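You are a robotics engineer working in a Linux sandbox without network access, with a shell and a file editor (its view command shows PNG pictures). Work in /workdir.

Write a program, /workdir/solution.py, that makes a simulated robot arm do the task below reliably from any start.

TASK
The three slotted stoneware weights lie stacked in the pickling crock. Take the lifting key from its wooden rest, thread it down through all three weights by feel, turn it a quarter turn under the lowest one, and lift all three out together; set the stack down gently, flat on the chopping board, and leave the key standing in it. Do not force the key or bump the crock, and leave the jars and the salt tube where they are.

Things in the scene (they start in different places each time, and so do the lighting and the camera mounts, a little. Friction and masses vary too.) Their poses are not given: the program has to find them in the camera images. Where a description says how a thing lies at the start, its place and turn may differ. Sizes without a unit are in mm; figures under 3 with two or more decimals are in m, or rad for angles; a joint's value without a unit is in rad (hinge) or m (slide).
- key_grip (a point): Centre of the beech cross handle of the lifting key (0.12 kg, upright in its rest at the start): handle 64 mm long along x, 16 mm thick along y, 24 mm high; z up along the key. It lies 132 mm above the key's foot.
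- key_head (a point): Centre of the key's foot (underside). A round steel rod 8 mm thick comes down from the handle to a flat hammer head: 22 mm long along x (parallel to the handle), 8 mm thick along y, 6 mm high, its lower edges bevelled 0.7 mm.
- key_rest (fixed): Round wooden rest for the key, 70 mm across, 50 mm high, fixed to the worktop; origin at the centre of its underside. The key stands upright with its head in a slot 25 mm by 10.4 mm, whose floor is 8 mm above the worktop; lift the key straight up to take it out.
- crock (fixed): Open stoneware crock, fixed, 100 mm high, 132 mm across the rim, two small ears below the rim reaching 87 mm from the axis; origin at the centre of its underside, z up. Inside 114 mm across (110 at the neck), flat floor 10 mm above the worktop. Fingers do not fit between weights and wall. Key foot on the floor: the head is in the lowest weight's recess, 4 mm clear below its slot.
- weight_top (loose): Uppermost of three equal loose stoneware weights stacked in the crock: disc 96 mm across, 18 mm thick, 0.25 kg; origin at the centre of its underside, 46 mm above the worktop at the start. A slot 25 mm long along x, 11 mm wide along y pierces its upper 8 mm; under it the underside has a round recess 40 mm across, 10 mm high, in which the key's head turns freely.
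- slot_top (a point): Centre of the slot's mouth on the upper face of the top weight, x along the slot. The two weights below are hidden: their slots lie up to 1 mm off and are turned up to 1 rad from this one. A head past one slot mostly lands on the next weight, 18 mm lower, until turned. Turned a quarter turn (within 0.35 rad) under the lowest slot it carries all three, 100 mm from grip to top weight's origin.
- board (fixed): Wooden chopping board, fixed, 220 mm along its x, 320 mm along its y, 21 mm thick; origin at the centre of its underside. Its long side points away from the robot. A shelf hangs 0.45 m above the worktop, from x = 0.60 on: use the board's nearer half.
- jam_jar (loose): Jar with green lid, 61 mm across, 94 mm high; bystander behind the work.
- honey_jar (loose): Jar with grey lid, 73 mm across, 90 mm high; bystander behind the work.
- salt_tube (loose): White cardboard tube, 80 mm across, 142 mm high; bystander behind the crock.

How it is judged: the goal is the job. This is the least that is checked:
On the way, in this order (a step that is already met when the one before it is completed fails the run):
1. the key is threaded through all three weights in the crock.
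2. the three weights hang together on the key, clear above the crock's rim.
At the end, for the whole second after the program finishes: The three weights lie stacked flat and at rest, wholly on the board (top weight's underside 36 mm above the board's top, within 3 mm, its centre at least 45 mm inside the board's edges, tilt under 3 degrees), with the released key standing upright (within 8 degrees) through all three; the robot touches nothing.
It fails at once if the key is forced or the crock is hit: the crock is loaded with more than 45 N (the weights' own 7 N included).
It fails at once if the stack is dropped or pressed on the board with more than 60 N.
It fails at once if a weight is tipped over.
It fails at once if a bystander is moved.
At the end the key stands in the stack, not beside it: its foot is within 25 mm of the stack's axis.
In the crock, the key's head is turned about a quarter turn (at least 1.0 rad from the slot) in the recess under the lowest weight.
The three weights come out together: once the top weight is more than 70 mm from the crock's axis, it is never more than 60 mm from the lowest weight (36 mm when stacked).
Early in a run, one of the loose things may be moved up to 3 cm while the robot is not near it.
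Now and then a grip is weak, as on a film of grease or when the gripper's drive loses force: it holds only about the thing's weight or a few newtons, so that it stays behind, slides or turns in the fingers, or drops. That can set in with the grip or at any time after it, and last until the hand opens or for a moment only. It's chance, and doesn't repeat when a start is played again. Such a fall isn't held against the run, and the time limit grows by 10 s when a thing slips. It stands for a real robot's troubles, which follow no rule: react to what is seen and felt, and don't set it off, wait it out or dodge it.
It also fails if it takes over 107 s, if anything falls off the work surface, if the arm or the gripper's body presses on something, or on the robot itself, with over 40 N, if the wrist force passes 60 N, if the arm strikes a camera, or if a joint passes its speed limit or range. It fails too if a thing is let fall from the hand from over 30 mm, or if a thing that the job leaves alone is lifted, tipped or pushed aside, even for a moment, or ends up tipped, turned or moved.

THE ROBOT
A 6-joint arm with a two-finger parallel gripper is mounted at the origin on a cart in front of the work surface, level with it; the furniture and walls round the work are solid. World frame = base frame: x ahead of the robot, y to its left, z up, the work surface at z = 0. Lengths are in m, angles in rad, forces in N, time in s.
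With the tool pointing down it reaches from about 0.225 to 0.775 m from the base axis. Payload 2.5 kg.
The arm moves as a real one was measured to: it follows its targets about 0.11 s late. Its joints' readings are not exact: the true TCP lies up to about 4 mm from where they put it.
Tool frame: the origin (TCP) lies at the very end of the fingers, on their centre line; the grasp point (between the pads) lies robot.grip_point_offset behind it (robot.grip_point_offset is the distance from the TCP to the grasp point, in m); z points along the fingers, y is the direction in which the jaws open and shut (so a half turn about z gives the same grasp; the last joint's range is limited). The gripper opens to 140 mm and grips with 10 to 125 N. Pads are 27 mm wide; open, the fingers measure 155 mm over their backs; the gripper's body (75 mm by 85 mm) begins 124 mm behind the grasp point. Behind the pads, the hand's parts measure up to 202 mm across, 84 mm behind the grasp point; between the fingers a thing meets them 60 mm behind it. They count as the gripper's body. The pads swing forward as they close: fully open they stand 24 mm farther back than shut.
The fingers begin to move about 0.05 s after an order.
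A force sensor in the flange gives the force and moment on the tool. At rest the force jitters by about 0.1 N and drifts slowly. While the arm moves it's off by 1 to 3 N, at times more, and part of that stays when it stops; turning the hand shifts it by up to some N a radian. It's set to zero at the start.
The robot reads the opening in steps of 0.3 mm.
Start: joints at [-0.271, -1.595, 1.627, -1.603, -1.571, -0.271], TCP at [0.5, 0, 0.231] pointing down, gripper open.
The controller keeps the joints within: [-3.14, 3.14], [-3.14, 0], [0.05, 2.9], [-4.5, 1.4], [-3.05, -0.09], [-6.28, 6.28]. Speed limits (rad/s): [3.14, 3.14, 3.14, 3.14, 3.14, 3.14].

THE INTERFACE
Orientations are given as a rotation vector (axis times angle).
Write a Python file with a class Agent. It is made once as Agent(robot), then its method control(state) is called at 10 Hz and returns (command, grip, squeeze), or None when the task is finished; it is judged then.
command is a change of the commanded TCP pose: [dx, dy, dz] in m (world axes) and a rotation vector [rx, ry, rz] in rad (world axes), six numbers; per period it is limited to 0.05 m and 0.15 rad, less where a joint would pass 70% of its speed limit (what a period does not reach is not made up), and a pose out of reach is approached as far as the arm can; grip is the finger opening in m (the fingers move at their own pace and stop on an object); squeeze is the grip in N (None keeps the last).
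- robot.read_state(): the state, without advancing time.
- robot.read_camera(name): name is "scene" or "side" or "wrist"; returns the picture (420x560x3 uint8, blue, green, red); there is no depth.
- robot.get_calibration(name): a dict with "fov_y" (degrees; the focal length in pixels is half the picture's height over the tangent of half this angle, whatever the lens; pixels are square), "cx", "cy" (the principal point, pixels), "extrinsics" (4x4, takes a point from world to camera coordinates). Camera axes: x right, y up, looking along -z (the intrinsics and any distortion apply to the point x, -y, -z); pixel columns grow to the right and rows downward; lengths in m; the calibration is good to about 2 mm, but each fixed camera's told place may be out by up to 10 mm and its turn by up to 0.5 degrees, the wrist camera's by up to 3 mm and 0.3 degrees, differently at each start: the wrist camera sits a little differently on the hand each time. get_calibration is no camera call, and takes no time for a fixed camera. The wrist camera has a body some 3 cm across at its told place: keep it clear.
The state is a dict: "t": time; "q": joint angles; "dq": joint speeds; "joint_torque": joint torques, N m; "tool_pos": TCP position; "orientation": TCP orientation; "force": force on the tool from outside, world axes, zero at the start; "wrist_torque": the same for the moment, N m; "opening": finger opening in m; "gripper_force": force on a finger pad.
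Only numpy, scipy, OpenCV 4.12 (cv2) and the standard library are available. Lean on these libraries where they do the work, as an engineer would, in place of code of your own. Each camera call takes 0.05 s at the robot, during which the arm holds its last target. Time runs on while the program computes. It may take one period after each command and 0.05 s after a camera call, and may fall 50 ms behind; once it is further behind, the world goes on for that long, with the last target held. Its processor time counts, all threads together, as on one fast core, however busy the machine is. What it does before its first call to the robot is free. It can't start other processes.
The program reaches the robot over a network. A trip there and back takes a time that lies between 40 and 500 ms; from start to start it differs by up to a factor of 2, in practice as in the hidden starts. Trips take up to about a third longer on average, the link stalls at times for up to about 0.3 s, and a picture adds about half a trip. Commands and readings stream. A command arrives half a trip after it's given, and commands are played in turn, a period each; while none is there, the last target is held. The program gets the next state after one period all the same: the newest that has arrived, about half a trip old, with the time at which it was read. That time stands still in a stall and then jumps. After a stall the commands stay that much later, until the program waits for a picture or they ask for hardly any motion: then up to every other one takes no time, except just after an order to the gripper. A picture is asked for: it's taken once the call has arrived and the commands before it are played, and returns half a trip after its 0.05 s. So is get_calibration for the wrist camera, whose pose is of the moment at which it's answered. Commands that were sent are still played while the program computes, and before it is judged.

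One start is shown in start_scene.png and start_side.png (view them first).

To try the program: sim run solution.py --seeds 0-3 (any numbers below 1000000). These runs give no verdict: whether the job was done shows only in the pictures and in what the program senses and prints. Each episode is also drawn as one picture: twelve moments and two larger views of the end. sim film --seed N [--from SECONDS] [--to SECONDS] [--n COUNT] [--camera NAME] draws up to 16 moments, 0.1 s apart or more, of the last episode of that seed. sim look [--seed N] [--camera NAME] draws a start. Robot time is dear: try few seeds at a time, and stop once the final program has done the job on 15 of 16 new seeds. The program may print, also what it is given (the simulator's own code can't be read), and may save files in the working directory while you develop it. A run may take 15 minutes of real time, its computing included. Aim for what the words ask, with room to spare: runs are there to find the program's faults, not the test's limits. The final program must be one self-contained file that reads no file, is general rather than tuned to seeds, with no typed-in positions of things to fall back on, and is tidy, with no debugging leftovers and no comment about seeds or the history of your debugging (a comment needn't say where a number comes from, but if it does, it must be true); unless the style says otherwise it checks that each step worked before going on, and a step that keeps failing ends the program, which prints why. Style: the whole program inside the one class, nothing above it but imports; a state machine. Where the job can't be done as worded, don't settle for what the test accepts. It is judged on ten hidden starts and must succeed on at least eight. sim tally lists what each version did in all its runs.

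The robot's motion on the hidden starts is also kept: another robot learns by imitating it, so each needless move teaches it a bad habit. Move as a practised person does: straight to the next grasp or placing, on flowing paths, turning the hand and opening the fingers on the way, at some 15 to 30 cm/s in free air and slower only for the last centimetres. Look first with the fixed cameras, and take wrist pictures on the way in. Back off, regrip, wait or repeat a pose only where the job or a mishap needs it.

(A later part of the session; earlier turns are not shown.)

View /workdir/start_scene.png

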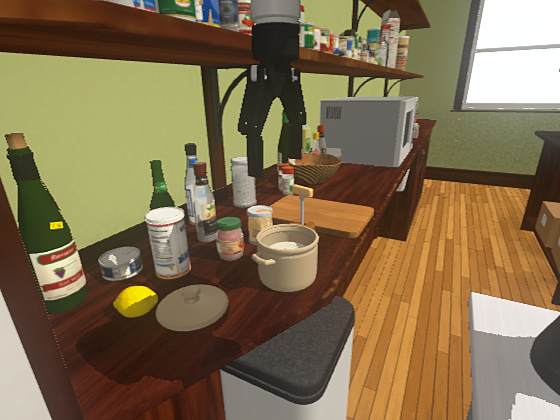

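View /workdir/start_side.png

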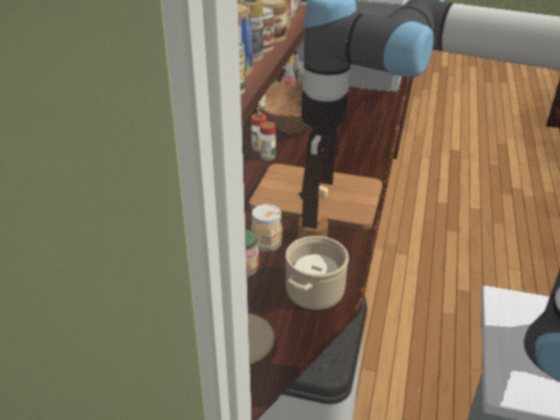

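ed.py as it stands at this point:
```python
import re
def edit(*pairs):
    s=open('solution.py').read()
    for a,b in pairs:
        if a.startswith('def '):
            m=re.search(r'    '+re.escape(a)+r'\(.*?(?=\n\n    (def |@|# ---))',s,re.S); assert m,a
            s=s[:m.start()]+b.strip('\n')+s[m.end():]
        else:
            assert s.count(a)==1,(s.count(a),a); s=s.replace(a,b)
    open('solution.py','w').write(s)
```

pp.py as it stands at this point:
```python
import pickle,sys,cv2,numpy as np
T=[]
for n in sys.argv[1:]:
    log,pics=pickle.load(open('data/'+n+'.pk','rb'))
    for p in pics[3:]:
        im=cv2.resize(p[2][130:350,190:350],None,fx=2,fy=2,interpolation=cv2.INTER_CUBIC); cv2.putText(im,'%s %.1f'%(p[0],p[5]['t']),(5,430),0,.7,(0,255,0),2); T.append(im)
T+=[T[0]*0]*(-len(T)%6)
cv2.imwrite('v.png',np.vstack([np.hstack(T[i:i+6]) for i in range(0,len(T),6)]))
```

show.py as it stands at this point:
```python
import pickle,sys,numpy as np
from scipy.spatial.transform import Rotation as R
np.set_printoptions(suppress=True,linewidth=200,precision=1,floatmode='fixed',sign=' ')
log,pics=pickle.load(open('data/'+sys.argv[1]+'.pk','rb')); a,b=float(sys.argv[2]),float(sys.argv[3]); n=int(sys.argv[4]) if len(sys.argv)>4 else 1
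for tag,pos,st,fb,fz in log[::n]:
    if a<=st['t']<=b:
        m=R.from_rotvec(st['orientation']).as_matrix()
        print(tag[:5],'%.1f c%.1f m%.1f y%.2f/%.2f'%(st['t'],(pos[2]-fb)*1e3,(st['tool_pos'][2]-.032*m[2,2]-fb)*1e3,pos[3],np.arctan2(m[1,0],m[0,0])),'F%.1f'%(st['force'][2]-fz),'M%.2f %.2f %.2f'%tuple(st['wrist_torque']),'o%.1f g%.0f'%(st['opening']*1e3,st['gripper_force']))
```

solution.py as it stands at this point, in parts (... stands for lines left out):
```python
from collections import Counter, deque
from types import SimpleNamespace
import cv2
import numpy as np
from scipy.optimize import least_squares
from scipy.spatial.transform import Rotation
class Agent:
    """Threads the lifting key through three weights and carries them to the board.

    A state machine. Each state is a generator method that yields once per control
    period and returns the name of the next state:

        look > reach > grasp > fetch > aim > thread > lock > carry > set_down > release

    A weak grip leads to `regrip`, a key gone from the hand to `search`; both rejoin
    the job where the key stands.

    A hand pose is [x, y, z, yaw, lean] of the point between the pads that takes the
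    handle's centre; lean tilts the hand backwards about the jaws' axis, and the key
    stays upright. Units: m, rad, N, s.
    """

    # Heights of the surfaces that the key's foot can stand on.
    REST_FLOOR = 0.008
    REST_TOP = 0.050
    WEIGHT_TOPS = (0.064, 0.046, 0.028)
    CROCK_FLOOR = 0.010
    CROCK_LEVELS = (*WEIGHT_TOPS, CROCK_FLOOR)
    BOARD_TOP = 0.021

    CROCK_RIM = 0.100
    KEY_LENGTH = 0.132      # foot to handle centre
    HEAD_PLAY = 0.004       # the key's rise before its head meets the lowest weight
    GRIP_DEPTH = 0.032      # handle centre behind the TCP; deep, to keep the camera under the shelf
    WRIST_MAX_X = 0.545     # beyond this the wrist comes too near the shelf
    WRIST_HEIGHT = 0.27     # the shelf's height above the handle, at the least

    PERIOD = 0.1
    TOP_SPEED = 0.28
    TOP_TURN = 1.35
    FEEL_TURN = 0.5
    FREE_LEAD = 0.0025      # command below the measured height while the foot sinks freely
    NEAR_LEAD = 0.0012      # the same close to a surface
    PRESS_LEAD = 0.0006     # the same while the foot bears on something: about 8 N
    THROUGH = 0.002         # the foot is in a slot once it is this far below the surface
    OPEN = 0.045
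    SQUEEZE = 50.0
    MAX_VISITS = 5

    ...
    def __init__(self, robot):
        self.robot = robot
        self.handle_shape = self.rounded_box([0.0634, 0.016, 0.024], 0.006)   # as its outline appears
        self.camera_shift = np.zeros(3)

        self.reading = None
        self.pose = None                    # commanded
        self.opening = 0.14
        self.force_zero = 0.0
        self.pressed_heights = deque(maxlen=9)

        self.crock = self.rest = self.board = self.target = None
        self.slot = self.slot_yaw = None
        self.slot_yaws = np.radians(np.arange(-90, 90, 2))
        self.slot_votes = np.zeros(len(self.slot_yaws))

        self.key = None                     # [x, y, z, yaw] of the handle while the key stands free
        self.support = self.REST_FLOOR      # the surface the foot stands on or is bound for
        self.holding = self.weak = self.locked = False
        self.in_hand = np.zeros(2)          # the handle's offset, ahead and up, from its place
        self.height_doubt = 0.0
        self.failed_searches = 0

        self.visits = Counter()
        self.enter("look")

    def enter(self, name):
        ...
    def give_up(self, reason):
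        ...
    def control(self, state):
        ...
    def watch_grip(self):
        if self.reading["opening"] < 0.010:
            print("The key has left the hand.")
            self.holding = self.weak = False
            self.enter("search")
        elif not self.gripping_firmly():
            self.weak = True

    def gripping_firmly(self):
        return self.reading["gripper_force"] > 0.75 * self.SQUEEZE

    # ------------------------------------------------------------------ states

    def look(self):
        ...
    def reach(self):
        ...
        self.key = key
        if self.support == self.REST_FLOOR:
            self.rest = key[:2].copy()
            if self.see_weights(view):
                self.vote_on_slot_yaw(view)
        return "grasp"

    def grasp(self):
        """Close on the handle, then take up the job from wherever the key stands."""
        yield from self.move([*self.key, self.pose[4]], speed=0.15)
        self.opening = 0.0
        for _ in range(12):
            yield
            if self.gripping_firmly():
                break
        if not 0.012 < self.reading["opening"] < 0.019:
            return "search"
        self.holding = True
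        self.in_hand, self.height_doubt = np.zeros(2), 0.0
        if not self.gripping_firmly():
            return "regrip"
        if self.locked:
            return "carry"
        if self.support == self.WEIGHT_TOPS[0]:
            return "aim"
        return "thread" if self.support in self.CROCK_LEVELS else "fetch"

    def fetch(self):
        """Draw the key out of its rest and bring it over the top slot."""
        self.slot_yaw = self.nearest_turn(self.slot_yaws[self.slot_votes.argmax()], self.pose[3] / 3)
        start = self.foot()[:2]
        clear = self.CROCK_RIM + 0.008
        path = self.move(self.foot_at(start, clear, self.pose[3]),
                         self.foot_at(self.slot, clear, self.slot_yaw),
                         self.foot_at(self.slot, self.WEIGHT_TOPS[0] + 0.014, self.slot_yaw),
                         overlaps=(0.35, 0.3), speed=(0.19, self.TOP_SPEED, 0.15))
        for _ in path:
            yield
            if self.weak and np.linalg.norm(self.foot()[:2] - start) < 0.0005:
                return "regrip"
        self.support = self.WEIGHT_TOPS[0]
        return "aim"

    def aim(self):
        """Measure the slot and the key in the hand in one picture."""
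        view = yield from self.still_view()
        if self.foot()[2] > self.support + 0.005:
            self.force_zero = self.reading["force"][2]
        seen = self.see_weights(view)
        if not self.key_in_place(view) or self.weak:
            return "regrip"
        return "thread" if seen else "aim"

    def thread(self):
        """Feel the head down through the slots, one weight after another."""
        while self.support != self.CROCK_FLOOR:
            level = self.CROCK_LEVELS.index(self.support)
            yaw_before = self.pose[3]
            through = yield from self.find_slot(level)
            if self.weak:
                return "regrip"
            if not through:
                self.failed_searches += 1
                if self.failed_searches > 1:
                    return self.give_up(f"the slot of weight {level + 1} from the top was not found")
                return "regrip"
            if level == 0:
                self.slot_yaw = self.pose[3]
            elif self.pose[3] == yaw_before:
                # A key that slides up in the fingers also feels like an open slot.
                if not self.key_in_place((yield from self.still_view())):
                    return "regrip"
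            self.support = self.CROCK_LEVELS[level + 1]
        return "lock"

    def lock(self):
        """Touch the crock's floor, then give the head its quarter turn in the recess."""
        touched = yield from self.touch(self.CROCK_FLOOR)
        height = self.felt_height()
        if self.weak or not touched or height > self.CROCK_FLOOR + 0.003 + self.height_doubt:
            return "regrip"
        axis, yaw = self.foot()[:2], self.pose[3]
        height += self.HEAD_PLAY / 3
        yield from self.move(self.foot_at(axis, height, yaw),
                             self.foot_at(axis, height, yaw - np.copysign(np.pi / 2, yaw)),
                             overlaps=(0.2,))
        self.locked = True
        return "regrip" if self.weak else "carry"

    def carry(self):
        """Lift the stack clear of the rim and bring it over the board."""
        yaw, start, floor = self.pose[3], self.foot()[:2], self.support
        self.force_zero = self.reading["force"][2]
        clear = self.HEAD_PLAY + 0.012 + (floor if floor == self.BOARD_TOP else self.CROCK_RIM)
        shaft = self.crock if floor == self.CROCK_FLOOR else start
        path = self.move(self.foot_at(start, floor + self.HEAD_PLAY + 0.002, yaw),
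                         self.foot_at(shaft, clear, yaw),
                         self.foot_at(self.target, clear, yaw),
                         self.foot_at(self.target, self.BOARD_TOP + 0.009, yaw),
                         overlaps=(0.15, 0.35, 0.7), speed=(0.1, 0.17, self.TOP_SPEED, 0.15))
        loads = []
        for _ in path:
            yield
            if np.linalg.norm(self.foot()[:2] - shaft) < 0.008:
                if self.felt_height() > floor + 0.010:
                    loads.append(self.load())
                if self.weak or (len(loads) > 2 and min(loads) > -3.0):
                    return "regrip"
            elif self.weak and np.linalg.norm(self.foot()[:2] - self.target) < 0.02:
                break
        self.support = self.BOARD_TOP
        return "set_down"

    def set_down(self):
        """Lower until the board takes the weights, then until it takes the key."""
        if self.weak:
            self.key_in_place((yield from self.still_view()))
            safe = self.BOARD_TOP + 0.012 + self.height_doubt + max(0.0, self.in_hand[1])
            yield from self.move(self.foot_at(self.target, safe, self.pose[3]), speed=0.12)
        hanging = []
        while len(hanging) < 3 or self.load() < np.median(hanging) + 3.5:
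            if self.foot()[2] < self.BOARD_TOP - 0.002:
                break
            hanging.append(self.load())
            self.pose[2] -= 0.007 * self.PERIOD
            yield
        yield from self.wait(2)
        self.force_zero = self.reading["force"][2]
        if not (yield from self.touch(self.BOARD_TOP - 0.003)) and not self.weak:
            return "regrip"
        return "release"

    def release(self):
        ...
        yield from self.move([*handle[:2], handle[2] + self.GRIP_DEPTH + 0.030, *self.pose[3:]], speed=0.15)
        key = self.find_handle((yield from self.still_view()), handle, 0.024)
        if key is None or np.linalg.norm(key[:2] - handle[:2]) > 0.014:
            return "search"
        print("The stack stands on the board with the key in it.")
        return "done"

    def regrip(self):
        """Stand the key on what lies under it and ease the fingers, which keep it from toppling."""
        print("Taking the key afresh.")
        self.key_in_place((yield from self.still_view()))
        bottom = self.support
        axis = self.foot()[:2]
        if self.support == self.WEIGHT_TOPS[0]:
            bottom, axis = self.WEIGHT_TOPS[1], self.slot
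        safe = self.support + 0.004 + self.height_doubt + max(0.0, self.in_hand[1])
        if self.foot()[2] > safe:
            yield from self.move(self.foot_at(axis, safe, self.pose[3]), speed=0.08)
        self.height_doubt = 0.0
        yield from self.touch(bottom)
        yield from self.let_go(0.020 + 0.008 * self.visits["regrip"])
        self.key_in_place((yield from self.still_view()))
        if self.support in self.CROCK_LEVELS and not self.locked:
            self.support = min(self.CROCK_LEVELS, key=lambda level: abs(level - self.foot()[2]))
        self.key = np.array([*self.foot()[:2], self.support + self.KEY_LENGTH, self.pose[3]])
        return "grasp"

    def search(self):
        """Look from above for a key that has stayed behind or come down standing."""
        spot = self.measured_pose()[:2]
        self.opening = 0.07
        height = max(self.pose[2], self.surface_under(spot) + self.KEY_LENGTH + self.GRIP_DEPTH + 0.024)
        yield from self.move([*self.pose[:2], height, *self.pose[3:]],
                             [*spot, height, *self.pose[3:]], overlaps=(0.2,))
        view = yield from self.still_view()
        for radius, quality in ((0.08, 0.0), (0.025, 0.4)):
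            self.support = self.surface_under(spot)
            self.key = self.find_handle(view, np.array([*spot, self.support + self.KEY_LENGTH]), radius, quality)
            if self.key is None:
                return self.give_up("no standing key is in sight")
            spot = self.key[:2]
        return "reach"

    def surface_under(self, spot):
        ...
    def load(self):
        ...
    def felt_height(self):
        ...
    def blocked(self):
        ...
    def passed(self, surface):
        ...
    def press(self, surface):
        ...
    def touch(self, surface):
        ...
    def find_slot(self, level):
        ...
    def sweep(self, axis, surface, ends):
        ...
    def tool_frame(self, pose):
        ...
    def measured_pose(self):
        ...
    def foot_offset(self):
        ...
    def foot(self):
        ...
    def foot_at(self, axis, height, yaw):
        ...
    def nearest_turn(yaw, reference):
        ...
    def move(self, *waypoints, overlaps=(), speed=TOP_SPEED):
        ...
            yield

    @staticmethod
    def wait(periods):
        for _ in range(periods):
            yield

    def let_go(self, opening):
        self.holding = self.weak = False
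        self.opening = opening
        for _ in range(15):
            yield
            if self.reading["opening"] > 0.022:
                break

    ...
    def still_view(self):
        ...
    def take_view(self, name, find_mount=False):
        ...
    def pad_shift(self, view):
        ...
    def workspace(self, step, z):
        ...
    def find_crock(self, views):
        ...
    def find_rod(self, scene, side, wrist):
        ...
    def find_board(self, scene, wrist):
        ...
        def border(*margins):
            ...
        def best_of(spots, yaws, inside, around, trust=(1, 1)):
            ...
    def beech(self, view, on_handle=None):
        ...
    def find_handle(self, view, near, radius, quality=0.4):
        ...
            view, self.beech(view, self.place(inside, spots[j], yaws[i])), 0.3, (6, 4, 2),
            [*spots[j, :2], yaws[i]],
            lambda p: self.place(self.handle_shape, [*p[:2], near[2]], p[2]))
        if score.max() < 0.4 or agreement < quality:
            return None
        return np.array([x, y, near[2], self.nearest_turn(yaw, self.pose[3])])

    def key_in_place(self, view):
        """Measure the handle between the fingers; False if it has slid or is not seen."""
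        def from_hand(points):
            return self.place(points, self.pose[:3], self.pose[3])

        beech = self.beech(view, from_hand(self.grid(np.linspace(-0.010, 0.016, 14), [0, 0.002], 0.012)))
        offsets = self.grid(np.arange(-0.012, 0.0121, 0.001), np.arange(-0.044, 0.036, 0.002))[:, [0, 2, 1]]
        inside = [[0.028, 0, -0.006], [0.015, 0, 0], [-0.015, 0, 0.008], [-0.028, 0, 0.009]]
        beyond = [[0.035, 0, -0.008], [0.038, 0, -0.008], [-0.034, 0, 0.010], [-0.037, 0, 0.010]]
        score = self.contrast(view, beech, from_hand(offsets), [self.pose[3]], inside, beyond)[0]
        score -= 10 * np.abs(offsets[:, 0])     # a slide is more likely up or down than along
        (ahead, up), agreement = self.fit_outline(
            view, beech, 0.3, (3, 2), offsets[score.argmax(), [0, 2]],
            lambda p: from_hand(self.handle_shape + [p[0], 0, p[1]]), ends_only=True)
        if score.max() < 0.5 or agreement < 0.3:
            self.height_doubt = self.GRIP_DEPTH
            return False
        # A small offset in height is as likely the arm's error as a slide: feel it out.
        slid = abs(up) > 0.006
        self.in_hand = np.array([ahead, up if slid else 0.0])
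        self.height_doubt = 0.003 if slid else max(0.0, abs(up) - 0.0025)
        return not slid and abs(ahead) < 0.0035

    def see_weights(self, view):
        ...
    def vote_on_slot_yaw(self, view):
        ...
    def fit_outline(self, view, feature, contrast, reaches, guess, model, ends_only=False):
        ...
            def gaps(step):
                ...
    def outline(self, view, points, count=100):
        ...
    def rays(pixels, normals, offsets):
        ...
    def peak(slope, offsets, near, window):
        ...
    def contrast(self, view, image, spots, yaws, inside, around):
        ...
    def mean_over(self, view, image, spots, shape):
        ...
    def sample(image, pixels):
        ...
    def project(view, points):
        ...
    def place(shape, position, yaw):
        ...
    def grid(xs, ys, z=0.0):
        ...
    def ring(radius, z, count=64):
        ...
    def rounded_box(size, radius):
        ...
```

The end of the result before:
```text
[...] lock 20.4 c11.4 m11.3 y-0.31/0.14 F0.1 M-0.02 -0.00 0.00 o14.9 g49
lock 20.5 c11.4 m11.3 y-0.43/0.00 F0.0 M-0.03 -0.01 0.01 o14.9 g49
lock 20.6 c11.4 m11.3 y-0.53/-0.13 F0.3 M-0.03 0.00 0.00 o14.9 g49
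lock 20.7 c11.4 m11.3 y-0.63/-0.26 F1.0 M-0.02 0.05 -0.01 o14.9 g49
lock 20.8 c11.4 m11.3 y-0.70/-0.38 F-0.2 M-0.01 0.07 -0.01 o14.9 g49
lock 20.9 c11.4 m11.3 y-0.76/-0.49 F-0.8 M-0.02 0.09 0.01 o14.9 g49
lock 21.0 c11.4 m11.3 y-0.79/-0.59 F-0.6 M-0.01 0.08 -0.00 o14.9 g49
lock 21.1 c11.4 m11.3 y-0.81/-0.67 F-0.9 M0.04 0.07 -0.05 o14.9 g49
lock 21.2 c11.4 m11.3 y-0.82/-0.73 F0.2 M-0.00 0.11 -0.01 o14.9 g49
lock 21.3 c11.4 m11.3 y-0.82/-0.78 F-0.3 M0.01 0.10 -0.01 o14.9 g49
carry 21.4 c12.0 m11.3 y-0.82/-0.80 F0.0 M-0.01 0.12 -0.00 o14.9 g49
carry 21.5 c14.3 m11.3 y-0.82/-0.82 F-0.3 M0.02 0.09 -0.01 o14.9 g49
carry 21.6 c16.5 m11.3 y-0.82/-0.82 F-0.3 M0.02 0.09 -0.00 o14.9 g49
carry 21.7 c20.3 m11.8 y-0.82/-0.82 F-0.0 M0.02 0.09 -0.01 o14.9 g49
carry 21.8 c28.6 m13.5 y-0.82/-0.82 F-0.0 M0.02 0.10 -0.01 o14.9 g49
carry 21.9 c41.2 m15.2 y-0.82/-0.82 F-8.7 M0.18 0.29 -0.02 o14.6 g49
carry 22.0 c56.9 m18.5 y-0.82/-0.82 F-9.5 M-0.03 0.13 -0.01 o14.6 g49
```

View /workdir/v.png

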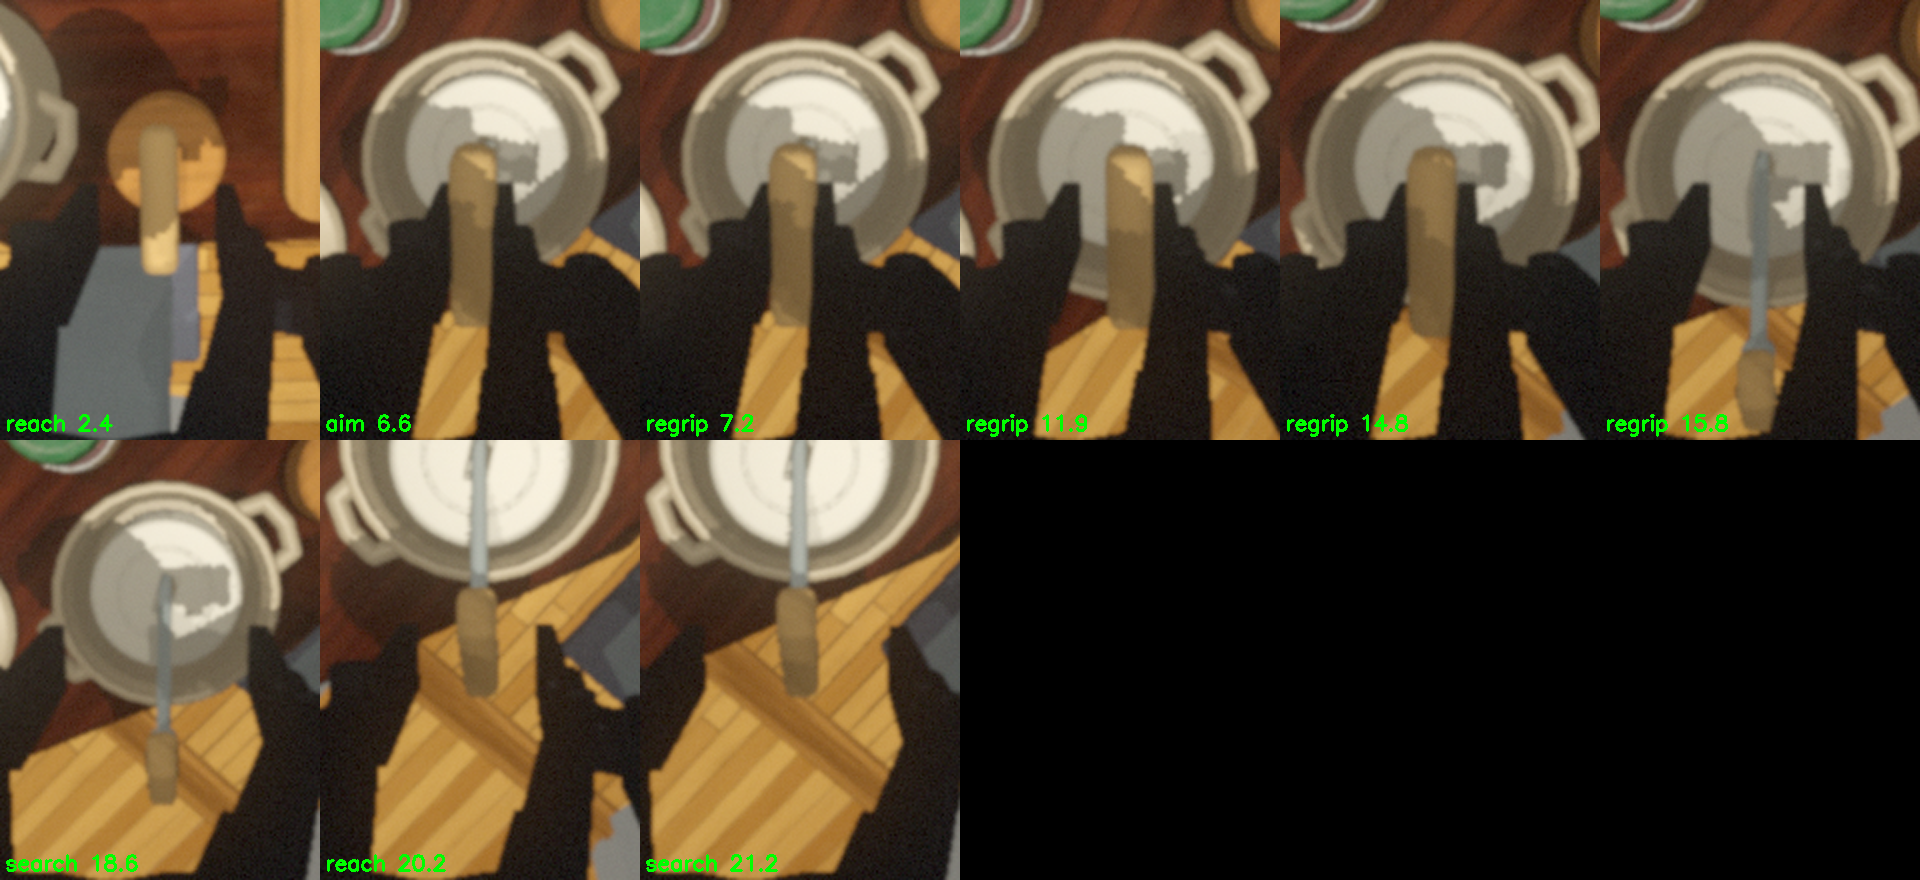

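```bash
cd /workdir; cat > e10.py <<'E'
from ed import edit
edit(
("GRIP_DEPTH = 0.032 ","GRIP_DEPTH = 0.040 "),
("NEAR_LEAD = 0.0012","NEAR_LEAD = 0.0010"),
("clear = self.CROCK_RIM + 0.008","clear = self.CROCK_RIM + 0.016"),
("self.HEAD_PLAY + 0.012 +","self.HEAD_PLAY + 0.018 +"),
('''    A weak grip leads to `regrip`, a key gone from the hand to `search`; both rejoin
    the job where the key stands.
''','''    A grip that falters leads to `steady` or `regrip`, a key gone from the hand to
    `search`; each rejoins the job where the key then is.
'''),
("def grasp",'''
    def grasp(self):
        """Come down round the handle and close on it."""
        yield from self.move([*self.key, self.pose[4]], speed=0.15)
        self.in_hand, self.height_doubt = np.zeros(2), 0.0
        if not (yield from self.close_fingers()):
            return "search"
        return self.next_step() if self.gripping_firmly() else "regrip"
'''),
("    def gripping_firmly(self):",'''    def next_step(self):
        """The state that takes the job on from where the held key is."""
        if self.locked:
            return "carry"
        return "thread" if self.support in self.CROCK_LEVELS else "fetch"

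    def gripping_firmly(self):'''),
("def aim",'''
    def aim(self):
        """Measure the slot and the key in the hand in one picture."""
        view = yield from self.still_view()
        self.force_zero = self.reading["force"][2]
        seen = self.see_weights(view)
        if not self.grip_is_sound(view):
            return "regrip"
        return "thread" if seen else "aim"
'''),
('''            if self.weak:
                return "regrip"
            if not through:''','''            if self.weak:
                return "steady"
            if not through:'''),
('''                if not self.key_in_place((yield from self.still_view())):
                    return "regrip"
''','''                up = self.in_hand[1]
                if not self.grip_is_sound((yield from self.still_view())) or self.in_hand[1] > up + 0.007:
                    return "regrip"
'''),
("def lock",'''
    def lock(self):
        """Touch the crock's floor, then give the head its quarter turn in the recess."""
        if not (yield from self.touch(self.CROCK_FLOOR)):
            return "regrip"
        error = self.felt_height() - self.CROCK_FLOOR
        if self.weak or error > 0.003 + self.height_doubt:
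            return "steady"
        self.in_hand[1] -= error
        self.height_doubt = 0.0
        axis, yaw = self.foot()[:2], self.pose[3]
        height = self.CROCK_FLOOR + self.HEAD_PLAY / 3
        yield from self.move(self.foot_at(axis, height, yaw),
                             self.foot_at(axis, height, yaw - np.copysign(np.pi / 2, yaw)),
                             overlaps=(0.2,))
        self.locked = True
        return "steady" if self.weak else "carry"
'''),
("            self.key_in_place((yield from self.still_view()))\n            safe","            self.measure_key((yield from self.still_view()))\n            safe"),
('''        if not (yield from self.touch(self.BOARD_TOP - 0.003)) and not self.weak:
''','''        self.height_doubt = 0.004       # the arm's error differs between crock and board
        if not (yield from self.touch(self.BOARD_TOP)) and not self.weak:
'''),
("def regrip",'''
    def steady(self):
        """The grip faltered in the crock: go on if it holds again, from where the key now is."""
        if not self.grip_is_sound((yield from self.still_view())):
            return "regrip"
        self.update_level()
        return self.next_step()

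    def regrip(self):
        """Stand the key on what lies under it, ease the fingers and close them afresh."""
        print("Taking the key afresh.")
        self.measure_key((yield from self.still_view()))
        axis, bottom = self.foot()[:2], self.support
        if self.support == self.WEIGHT_TOPS[0]:
            axis, bottom = self.slot, self.WEIGHT_TOPS[1]
        safe = self.support + 0.004 + self.height_doubt + max(0.0, self.in_hand[1])
        if self.foot()[2] > safe:
            yield from self.move(self.foot_at(axis, safe, self.pose[3]), speed=0.08)
        self.height_doubt = 0.0

        if self.support not in self.WEIGHT_TOPS:
            yield from self.touch(bottom)
            yield from self.let_go(0.028)
            self.measure_key((yield from self.still_view()))
            self.update_level()
            self.key = np.array([*self.foot()[:2], self.support + self.KEY_LENGTH, self.pose[3]])
            return "grasp"

        # Astride a slot the key soon topples, so here the fingers part for an instant only.
        # A weak grip first slides back down the handle; the foot keeps its place.
        ahead = self.in_hand[0]
        self.in_hand[1] = max(0.0, self.in_hand[1])
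        yield from self.touch(bottom)
        yield from self.let_go(0.022, periods=2)
        self.opening = 0.0
        yield from self.wait(4)
        if not (yield from self.close_fingers()):
            return "search"
        self.measure_key((yield from self.still_view()))
        self.in_hand[0] = ahead
        self.update_level()
        return "thread"

    def update_level(self):
        """While threading, take the surface under the foot from the foot's height."""
        if self.support in self.CROCK_LEVELS and not self.locked:
            below = [level for level in self.CROCK_LEVELS if level < self.foot()[2] + 0.006]
            self.support = max(below, default=self.CROCK_FLOOR)
'''),
("def let_go",'''
    def let_go(self, opening, periods=4):
        """Let the arm unload, then open the fingers."""
        yield from self.wait(2)
        self.holding = self.weak = False
        self.opening = opening
        yield from self.wait(periods)

    def close_fingers(self):
        """Close; True if the handle is between the pads."""
        self.opening = 0.0
        for _ in range(12):
            yield
            if self.gripping_firmly():
                break
        self.holding = 0.012 < self.reading["opening"] < 0.019
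        return self.holding
'''),
("def key_in_place",'''
    def measure_key(self, view):
        """Measure the handle between the fingers; False if it is not seen."""
        def from_hand(points):
            return self.place(points, self.pose[:3], self.pose[3])

        beech = self.beech(view, from_hand(self.grid(np.linspace(-0.006, 0.016, 12), [0, 0.002], 0.012)))
        offsets = self.grid(np.arange(-0.012, 0.0121, 0.001), np.arange(-0.052, 0.030, 0.002))[:, [0, 2, 1]]
        inside = [[0.028, 0, -0.006], [0.015, 0, 0], [-0.015, 0, 0.008], [-0.028, 0, 0.009]]
        beyond = [[0.035, 0, -0.008], [0.038, 0, -0.008], [-0.034, 0, 0.010], [-0.037, 0, 0.010]]
        score = self.contrast(view, beech, from_hand(offsets), [self.pose[3]], inside, beyond)[0]
        score -= 10 * np.abs(offsets[:, 0])     # a slide is more likely up or down than along
        (ahead, up), agreement = self.fit_outline(
            view, beech, 0.3, (3, 2), offsets[score.argmax(), [0, 2]],
            lambda p: from_hand(self.handle_shape + [p[0], 0, p[1]]), ends_only=True)
        if score.max() < 0.5 or agreement < 0.3:
            self.height_doubt = 0.006
            return False
        # A small offset in height is as likely the arm's error as a slide: feel it out.
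        slid = abs(up) > 0.006
        self.in_hand = np.array([ahead, up if slid else 0.0])
        self.height_doubt = 0.003 if slid else max(0.0, abs(up) - 0.0025)
        return True

    def grip_is_sound(self, view):
        """The key is held firmly and, as far as can be seen, near enough its place."""
        self.measure_key(view)
        self.weak = not self.gripping_firmly()
        return not self.weak and np.all(np.abs(self.in_hand) < [0.008, 0.022])
'''),
("        safe = self.support + 0.004 + self.height_doubt + max(0.0, self.in_hand[1])\n","        safe = self.support + self.safe_gap(seen)\n"),
('''        print("Taking the key afresh.")
        self.measure_key(''','''        print("Taking the key afresh.")
        seen = self.measure_key('''),
('''            self.measure_key((yield from self.still_view()))
            safe = self.BOARD_TOP + 0.012 + self.height_doubt + max(0.0, self.in_hand[1])
''','''            seen = self.measure_key((yield from self.still_view()))
            safe = self.BOARD_TOP + self.HEAD_PLAY + self.safe_gap(seen)
'''),
("    def update_level(self):",'''    def safe_gap(self, seen):
        """How near a surface a key that may have slid can be brought without feeling for it."""
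        return max(0.0, self.in_hand[1]) + (0.007 if seen else self.GRIP_DEPTH)

    def update_level(self):'''),
)
E
python3 e10.py; sed -i 's/key_in_place/measure_key/g' devtail.py; sed -i 's/\.032\*m/.040*m/' show.py
cat > mk.sh <<'E'
# usage: mk.sh name 'condition' mode
cat solution.py devtail.py > $1.py
cat >> $1.py <<F
    def fault(s,out):
        if out is None: return out
        c,g,q=out; st=s.reading
        if not hasattr(s,'t0'):
            if s.holding and ($2): s.t0=st['t']; s.on=True; s.note('[INJECT %.1f]'%s.t0)
            else: return out
        if '$3'=='weak':
            if g>0.018: s.on=False
            if s.on: q=10
        elif st['t']<s.t0+0.35: g=0.022
        return c,g,q
F
E
bash mk.sh f1 "s.state=='thread' and s.support==0.046 and s.blocked()" weak
bash mk.sh f2 "s.state=='carry' and s.foot()[2]>0.05" drop
bash mk.sh f3 "s.state=='carry' and np.linalg.norm(s.foot()[:2]-s.target)<0.03" drop
cat solution.py devtail.py > dev.py
sim run dev.py --seeds 13 | grep -v drawn; sim run f1.py --seeds 20,21 | grep -v drawn;  sim run f2.py --seeds 22 | grep -v drawn; sim run f3.py --seeds 23 | grep -v drawn
```

```text
seed 13: ran (29.97 s, 0.4 s of it while the program computed)
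  peaks (forces smoothed over 0.04 s; joint_speed as a share of its limit): {'wrist_N': 11.23, 'joint_speed': 0.54}
  printed:
    reach@0.0 grasp@2.8 r_474_147 fetch@4.1 aim@6.5 [hand 0.0 0.0 d0.0 True] thread@7.2 [L0 -1.01 @8.9] [L1 -0.50 @12.7] [L2 -0.50 @15.5] [hand 0.3 0.0 d0.0 True] lock@16.1 carry@20.7 set_down@24.3 release@26.5 The stack stands on the board with the key in it.
    done@28.5 
1 run
seed 20: ran (33.51 s, 0.53 s of it while the program computed)
  peaks (forces smoothed over 0.04 s; joint_speed as a share of its limit): {'wrist_N': 10.14, 'joint_speed': 0.42}
  printed:
    reach@0.0 grasp@3.1 r_538_167 fetch@4.5 aim@7.5 [hand 1.0 0.0 d0.0 True] thread@8.2 [L0 0.80 @9.9] [INJECT 12.2] [L1 1.55 @14.3] [L2 0.55 @19.3] lock@19.3 carry@23.9 set_down@27.5 release@29.9 The stack stands on the board with the key in it.
    done@32.1 
seed 21: ran (35.31 s, 0.54 s of it while the program computed)
  peaks (forces smoothed over 0.04 s; joint_speed as a share of its limit): {'wrist_N': 12.43, 'joint_speed': 0.54}
  printed:
    reach@0.0 grasp@3.2 r_566_160 fetch@4.6 aim@6.6 [hand -0.5 0.0 d0.6 True] thread@7.3 [L0 -1.02 @11.4] [INJECT 14.0] [L1 -0.49 @16.2] [L2 -0.67 @20.3] lock@20.3 carry@25.3 set_down@29.3 release@31.7 The stack stands on the board with the key in it.
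    done@33.9 
2 run
seed 22: ran (41.98 s, 0.65 s of it while the program computed)
  peaks (forces smoothed over 0.04 s; joint_speed as a share of its limit): {'wrist_N': 10.26, 'joint_speed': 0.42}
  printed:
    reach@0.0 grasp@3.6 r_508_214 fetch@5.0 aim@7.1 [hand 0.1 0.0 d0.0 True] thread@7.9 [L0 0.66 @9.8] [L1 1.34 @14.7] [L2 -0.04 @20.9] lock@20.9 carry@26.1 [INJECT 26.7] regrip@27.1 Taking the key afresh.
    [WEAK 27.1 gf 0.0] [hand 0.1 -0.4 d6.0 False] The key has left the hand.
    search@28.0 reach@29.1 grasp@30.6 carry@31.9 set_down@35.8 release@38.2 The stack stands on the board with the key in it.
    done@40.5 
1 run
seed 23: ran (47.75 s, 1.64 s of it while the program computed)
  peaks (forces smoothed over 0.04 s; joint_speed as a share of its limit): {'wrist_N': 10.27, 'joint_speed': 0.47}
  printed:
    reach@0.0 grasp@3.1 r_553_150 fetch@4.5 aim@7.5 [hand 0.6 0.0 d0.0 True] thread@8.2 [L0 -0.87 @10.2] [L1 -0.51 @14.4] [L2 -1.00 @19.1] lock@19.1 carry@24.2 [INJECT 27.1] set_down@27.3 [WEAK 27.3 gf 0.0] [hand 0.6 -0.4 d6.0 False] The key has left the hand.
    search@28.2 reach@29.2 grasp@31.0 search@32.4 reach@33.9 grasp@35.1 search@36.5 reach@38.0 grasp@39.3 search@40.6 reach@42.1 grasp@43.3 search@44.7 reach@46.2 Stopped in 'search': the step 'reach' keeps failing.
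1 run
```

```bash
cd /workdir; python3 pp.py r_553_150; python3 show.py r_553_150 30.8 32.6; sim film --seed 23 --from 27 --to 33 --n 12 --camera side
```

View /workdir/v.png

```text
grasp 31.2 c78.3 m84.6 y-0.06/-0.06 F1.7 M0.02 -0.01 0.00 o45.1 g0
grasp 31.3 c67.7 m84.6 y-0.07/-0.06 F2.0 M0.03 -0.01 0.02 o45.1 g0
grasp 31.4 c53.6 m84.3 y-0.07/-0.06 F1.7 M0.03 0.00 0.02 o45.1 g0
grasp 31.6 c39.3 m81.6 y-0.08/-0.06 F1.4 M0.03 0.00 0.01 o45.1 g0
grasp 31.6 c28.1 m75.2 y-0.08/-0.06 F1.2 M0.02 0.01 0.02 o45.1 g0
grasp 31.7 c22.0 m64.0 y-0.08/-0.07 F0.4 M0.00 -0.01 0.01 o45.1 g0
grasp 31.8 c20.6 m52.6 y-0.08/-0.07 F1.8 M-0.01 -0.00 -0.00 o45.1 g0
grasp 31.9 c20.6 m36.0 y-0.08/-0.08 F1.5 M0.01 -0.02 0.00 o45.1 g0
grasp 32.0 c21.0 m28.9 y-0.08/-0.08 F1.0 M0.01 -0.01 0.01 o45.1 g0
grasp 32.1 c21.0 m22.6 y-0.08/-0.08 F1.4 M0.02 -0.01 0.01 o45.1 g0
grasp 32.2 c21.0 m21.1 y-0.08/-0.08 F1.1 M-0.01 -0.01 0.04 o45.1 g0
grasp 32.3 c21.0 m21.0 y-0.08/-0.08 F0.6 M0.47 -0.10 0.01 o28.8 g1
searc 32.4 c23.0 m21.4 y-0.08/-0.08 F6.3 M1.17 -0.21 -0.01 o23.1 g46
searc 32.5 c33.0 m21.4 y-0.08/-0.08 F6.0 M1.15 -0.20 -0.01 o23.1 g46
picture: /workdir/pics/part_0_23.png
```

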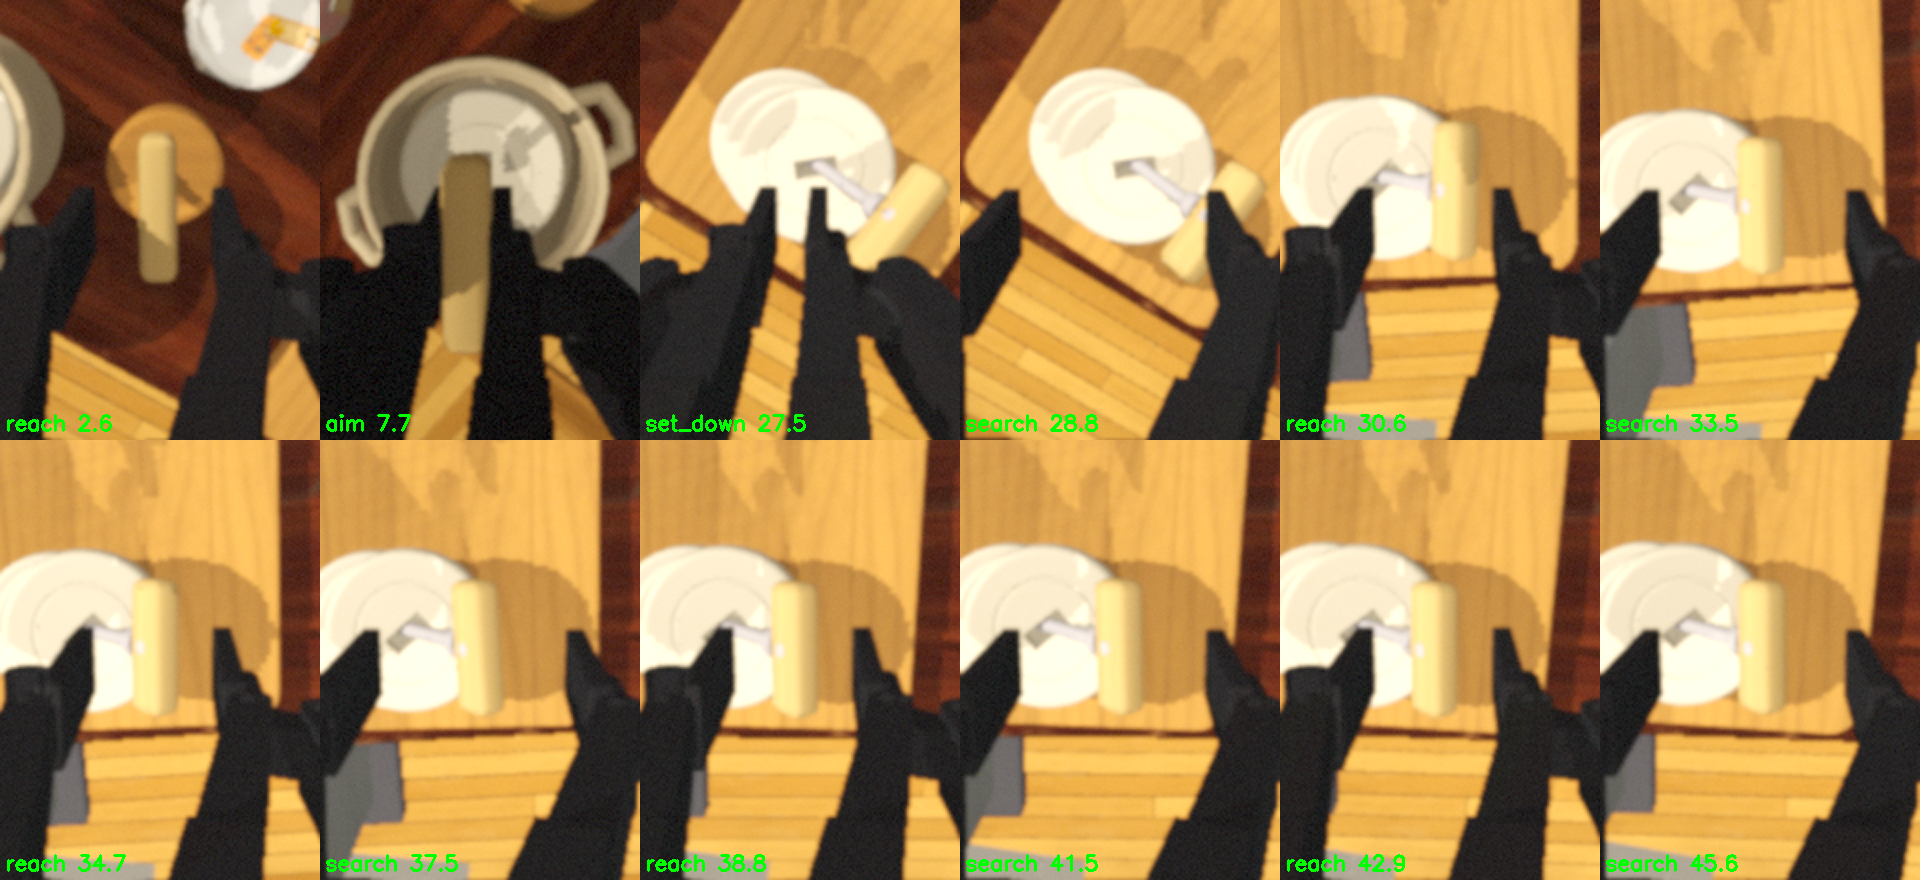

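```bash
cd /workdir; cat > e11.py <<'E'
from ed import edit
edit(
("self.holding = self.weak = self.locked = False","self.holding = self.weak = self.locked = self.dropped = False"),
('''        self.holding = 0.012 < self.reading["opening"] < 0.019
''','''        widest = 0.029 if self.dropped else 0.019       # a fallen stack may leave the handle aslant
        self.holding = 0.012 < self.reading["opening"] < widest
'''),
('''        spot = self.measured_pose()[:2]
''','''        spot = self.measured_pose()[:2]
        self.dropped = self.locked
'''),
("def carry",'''
    def carry(self):
        """Lift the stack clear of the rim and bring it over the board."""
        yaw, start, floor = self.pose[3], self.foot()[:2], self.support
        self.force_zero = self.reading["force"][2]
        clear = floor + 0.050 if floor == self.BOARD_TOP else self.CROCK_RIM + self.HEAD_PLAY + 0.018
        shaft = self.crock if floor == self.CROCK_FLOOR else start
        path = self.move(self.foot_at(start, floor + self.HEAD_PLAY + 0.002, yaw),
                         self.foot_at(shaft, clear, yaw),
                         self.foot_at(self.target, clear, yaw),
                         self.foot_at(self.target, clear if self.dropped else self.BOARD_TOP + 0.009, yaw),
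                         overlaps=(0.15, 0.35, 0.7), speed=(0.1, 0.17, self.TOP_SPEED, 0.15))
        loads = []
        for _ in path:
            yield
            if np.linalg.norm(self.foot()[:2] - shaft) < 0.008:
                if self.felt_height() > floor + (0.040 if self.dropped else 0.010):
                    loads.append(self.load())
                if self.weak or (len(loads) > 2 and min(loads) > -3.0):
                    return "regrip"
            elif self.weak and np.linalg.norm(self.foot()[:2] - self.target) < 0.02:
                break
        self.support = self.BOARD_TOP
        return "set_down"
'''),
('''        if self.weak:
            seen =''','''        if self.weak or self.dropped:
            seen ='''),
)
E
python3 e11.py
python3 - <<'E'
s=open('mk.sh').read()
s=s.replace("            if s.on: q=10\n","")
s=s.replace("        return c,g,q\n","""        return c,g,q
    def gripping_firmly(s):
        if '$3'=='weak' and getattr(s,'on',False): return False
        if '$3'=='blip' and hasattr(s,'t0') and s.reading['t']<s.t0+0.15: return False
        return super().gripping_firmly()
""").replace("elif st['t']","elif '$3'=='drop' and st['t']")
open('mk.sh','w').write(s)
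E
bash mk.sh f1 "s.state=='thread' and s.support==0.046 and s.blocked() and s.pose[3]>s.slot_yaw+0.15" weak
bash mk.sh f2 "s.state=='thread' and s.support==0.028 and s.blocked()" blip
bash mk.sh f3 "s.state=='carry' and np.linalg.norm(s.foot()[:2]-s.target)<0.03" drop
bash mk.sh f4 "s.state=='fetch' and s.foot()[2]>0.11" weak
sim run f1.py --seeds 13,20 | grep -v drawn;  sim run f2.py --seeds 22 | grep -v drawn; sim run f3.py --seeds 23 ; sim run f4.py --seeds 24 | grep -v drawn
```

```text
seed 13: ran (38.28 s, 0.4 s of it while the program computed)
  peaks (forces smoothed over 0.04 s; joint_speed as a share of its limit): {'wrist_N': 12.77, 'joint_speed': 0.54}
  printed:
    reach@0.0 grasp@2.7 r_474_148 fetch@4.1 aim@6.5 [hand 0.1 0.0 d0.0 True] thread@7.1 [L0 -1.01 @8.8] [INJECT 11.3] [SWEEPFAIL] [L1 -0.86 @11.4] steady@11.4 [WEAK 11.4 gf 49.6] [hand 0.6 0.0 d0.0 True] regrip@12.0 Taking the key afresh.
    [hand 0.7 0.0 d0.0 True] [hand -3.0 0.0 d0.0 True] thread@14.0 [L1 -0.57 @20.5] [L2 -0.57 @24.0] [hand -3.0 0.0 d0.0 True] lock@24.6 carry@29.2 set_down@32.8 release@34.8 The stack stands on the board with the key in it.
    done@36.9 
seed 20: ran (42.83 s, 0.43 s of it while the program computed)
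  peaks (forces smoothed over 0.04 s; joint_speed as a share of its limit): {'wrist_N': 31.23, 'joint_speed': 0.42}
  printed:
    reach@0.0 grasp@3.0 r_538_167 fetch@4.4 [WEAK 6.0 gf 34.7] aim@7.4 [hand 0.9 0.0 d2.1 True] thread@8.0 [L0 0.80 @11.1] [INJECT 12.6] [SWEEPFAIL] [L1 0.95 @12.7] steady@12.7 [WEAK 12.7 gf 57.0] [hand 1.1 0.0 d1.0 True] regrip@13.4 Taking the key afresh.
    [hand 1.1 0.0 d1.0 True] [hand 1.4 0.0 d1.0 True] thread@15.5 [L1 1.45 @22.9] [L2 0.56 @28.5] lock@28.5 steady@30.0 [hand 1.4 0.0 d1.9 True] thread@30.6 lock@30.6 carry@33.1 set_down@36.7 release@39.2 The stack stands on the board with the key in it.
    done@41.4 
2 run
seed 22: ran (36.8 s, 0.39 s of it while the program computed)
  peaks (forces smoothed over 0.04 s; joint_speed as a share of its limit): {'wrist_N': 10.69, 'joint_speed': 0.42}
  printed:
    reach@0.0 grasp@3.6 r_508_214 fetch@5.1 aim@7.2 [hand 0.2 0.0 d0.0 True] thread@8.0 [L0 0.66 @10.0] [L1 1.39 @14.9] [INJECT 17.5] [SWEEPFAIL] [L2 1.34 @17.6] steady@17.6 [WEAK 17.6 gf 49.3] [hand 0.1 0.0 d0.0 True] thread@18.3 [L2 -0.08 @21.9] lock@21.9 carry@26.8 set_down@30.7 release@33.1 The stack stands on the board with the key in it.
    done@35.3 
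1 run
seed 23: ran (57.58 s, 1.11 s of it while the program computed)
  peaks (forces smoothed over 0.04 s; joint_speed as a share of its limit): {'wrist_N': 10.93, 'joint_speed': 0.47}
  printed:
    reach@0.0 grasp@3.1 r_553_150 fetch@4.5 aim@7.5 [hand 0.6 0.0 d0.0 True] thread@8.2 [L0 -0.87 @10.1] [L1 -0.54 @14.2] [L2 -0.97 @18.7] lock@18.7 carry@23.6 [INJECT 26.4] set_down@26.7 [WEAK 26.7 gf 0.0] [hand 0.6 -0.4 d6.0 False] The key has left the hand.
    search@27.5 reach@28.6 grasp@30.1 carry@31.5 set_down@32.6 [hand -8.1 -24.3 d3.0 True] regrip@36.9 Taking the key afresh.
    [hand -7.7 -23.7 d3.0 True] [hand -10.8 -43.7 d3.0 True] grasp@38.9 carry@39.7 set_down@40.5 [hand -3.7 -29.8 d3.0 True] regrip@44.8 Taking the key afresh.
    [hand -4.7 -31.7 d3.0 True] [hand -4.7 -31.7 d6.0 False] grasp@46.8 search@48.5 reach@49.9 grasp@51.3 search@53.5 reach@54.8 grasp@56.1 Stopped in 'reach': the step 'grasp' keeps failing.
seed 23 drawn, picture: /workdir/pics/film_56_23.png
1 run
seed 24: ran (34.3 s, 0.38 s of it while the program computed)
  peaks (forces smoothed over 0.04 s; joint_speed as a share of its limit): {'wrist_N': 10.66, 'joint_speed': 0.42}
  printed:
    reach@0.0 grasp@3.0 r_498_183 fetch@4.4 [INJECT 5.2] [WEAK 5.3 gf 48.6] aim@6.4 [hand -0.2 0.0 d0.0 True] regrip@7.0 Taking the key afresh.
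    [hand -0.1 0.0 d0.0 True] [hand 0.3 0.0 d0.0 True] thread@13.3 [L1 0.00 @15.7] [L2 -0.75 @20.1] lock@20.1 carry@24.8 set_down@28.4 release@30.7 The stack stands on the board with the key in it.
    done@32.9 
1 run
```

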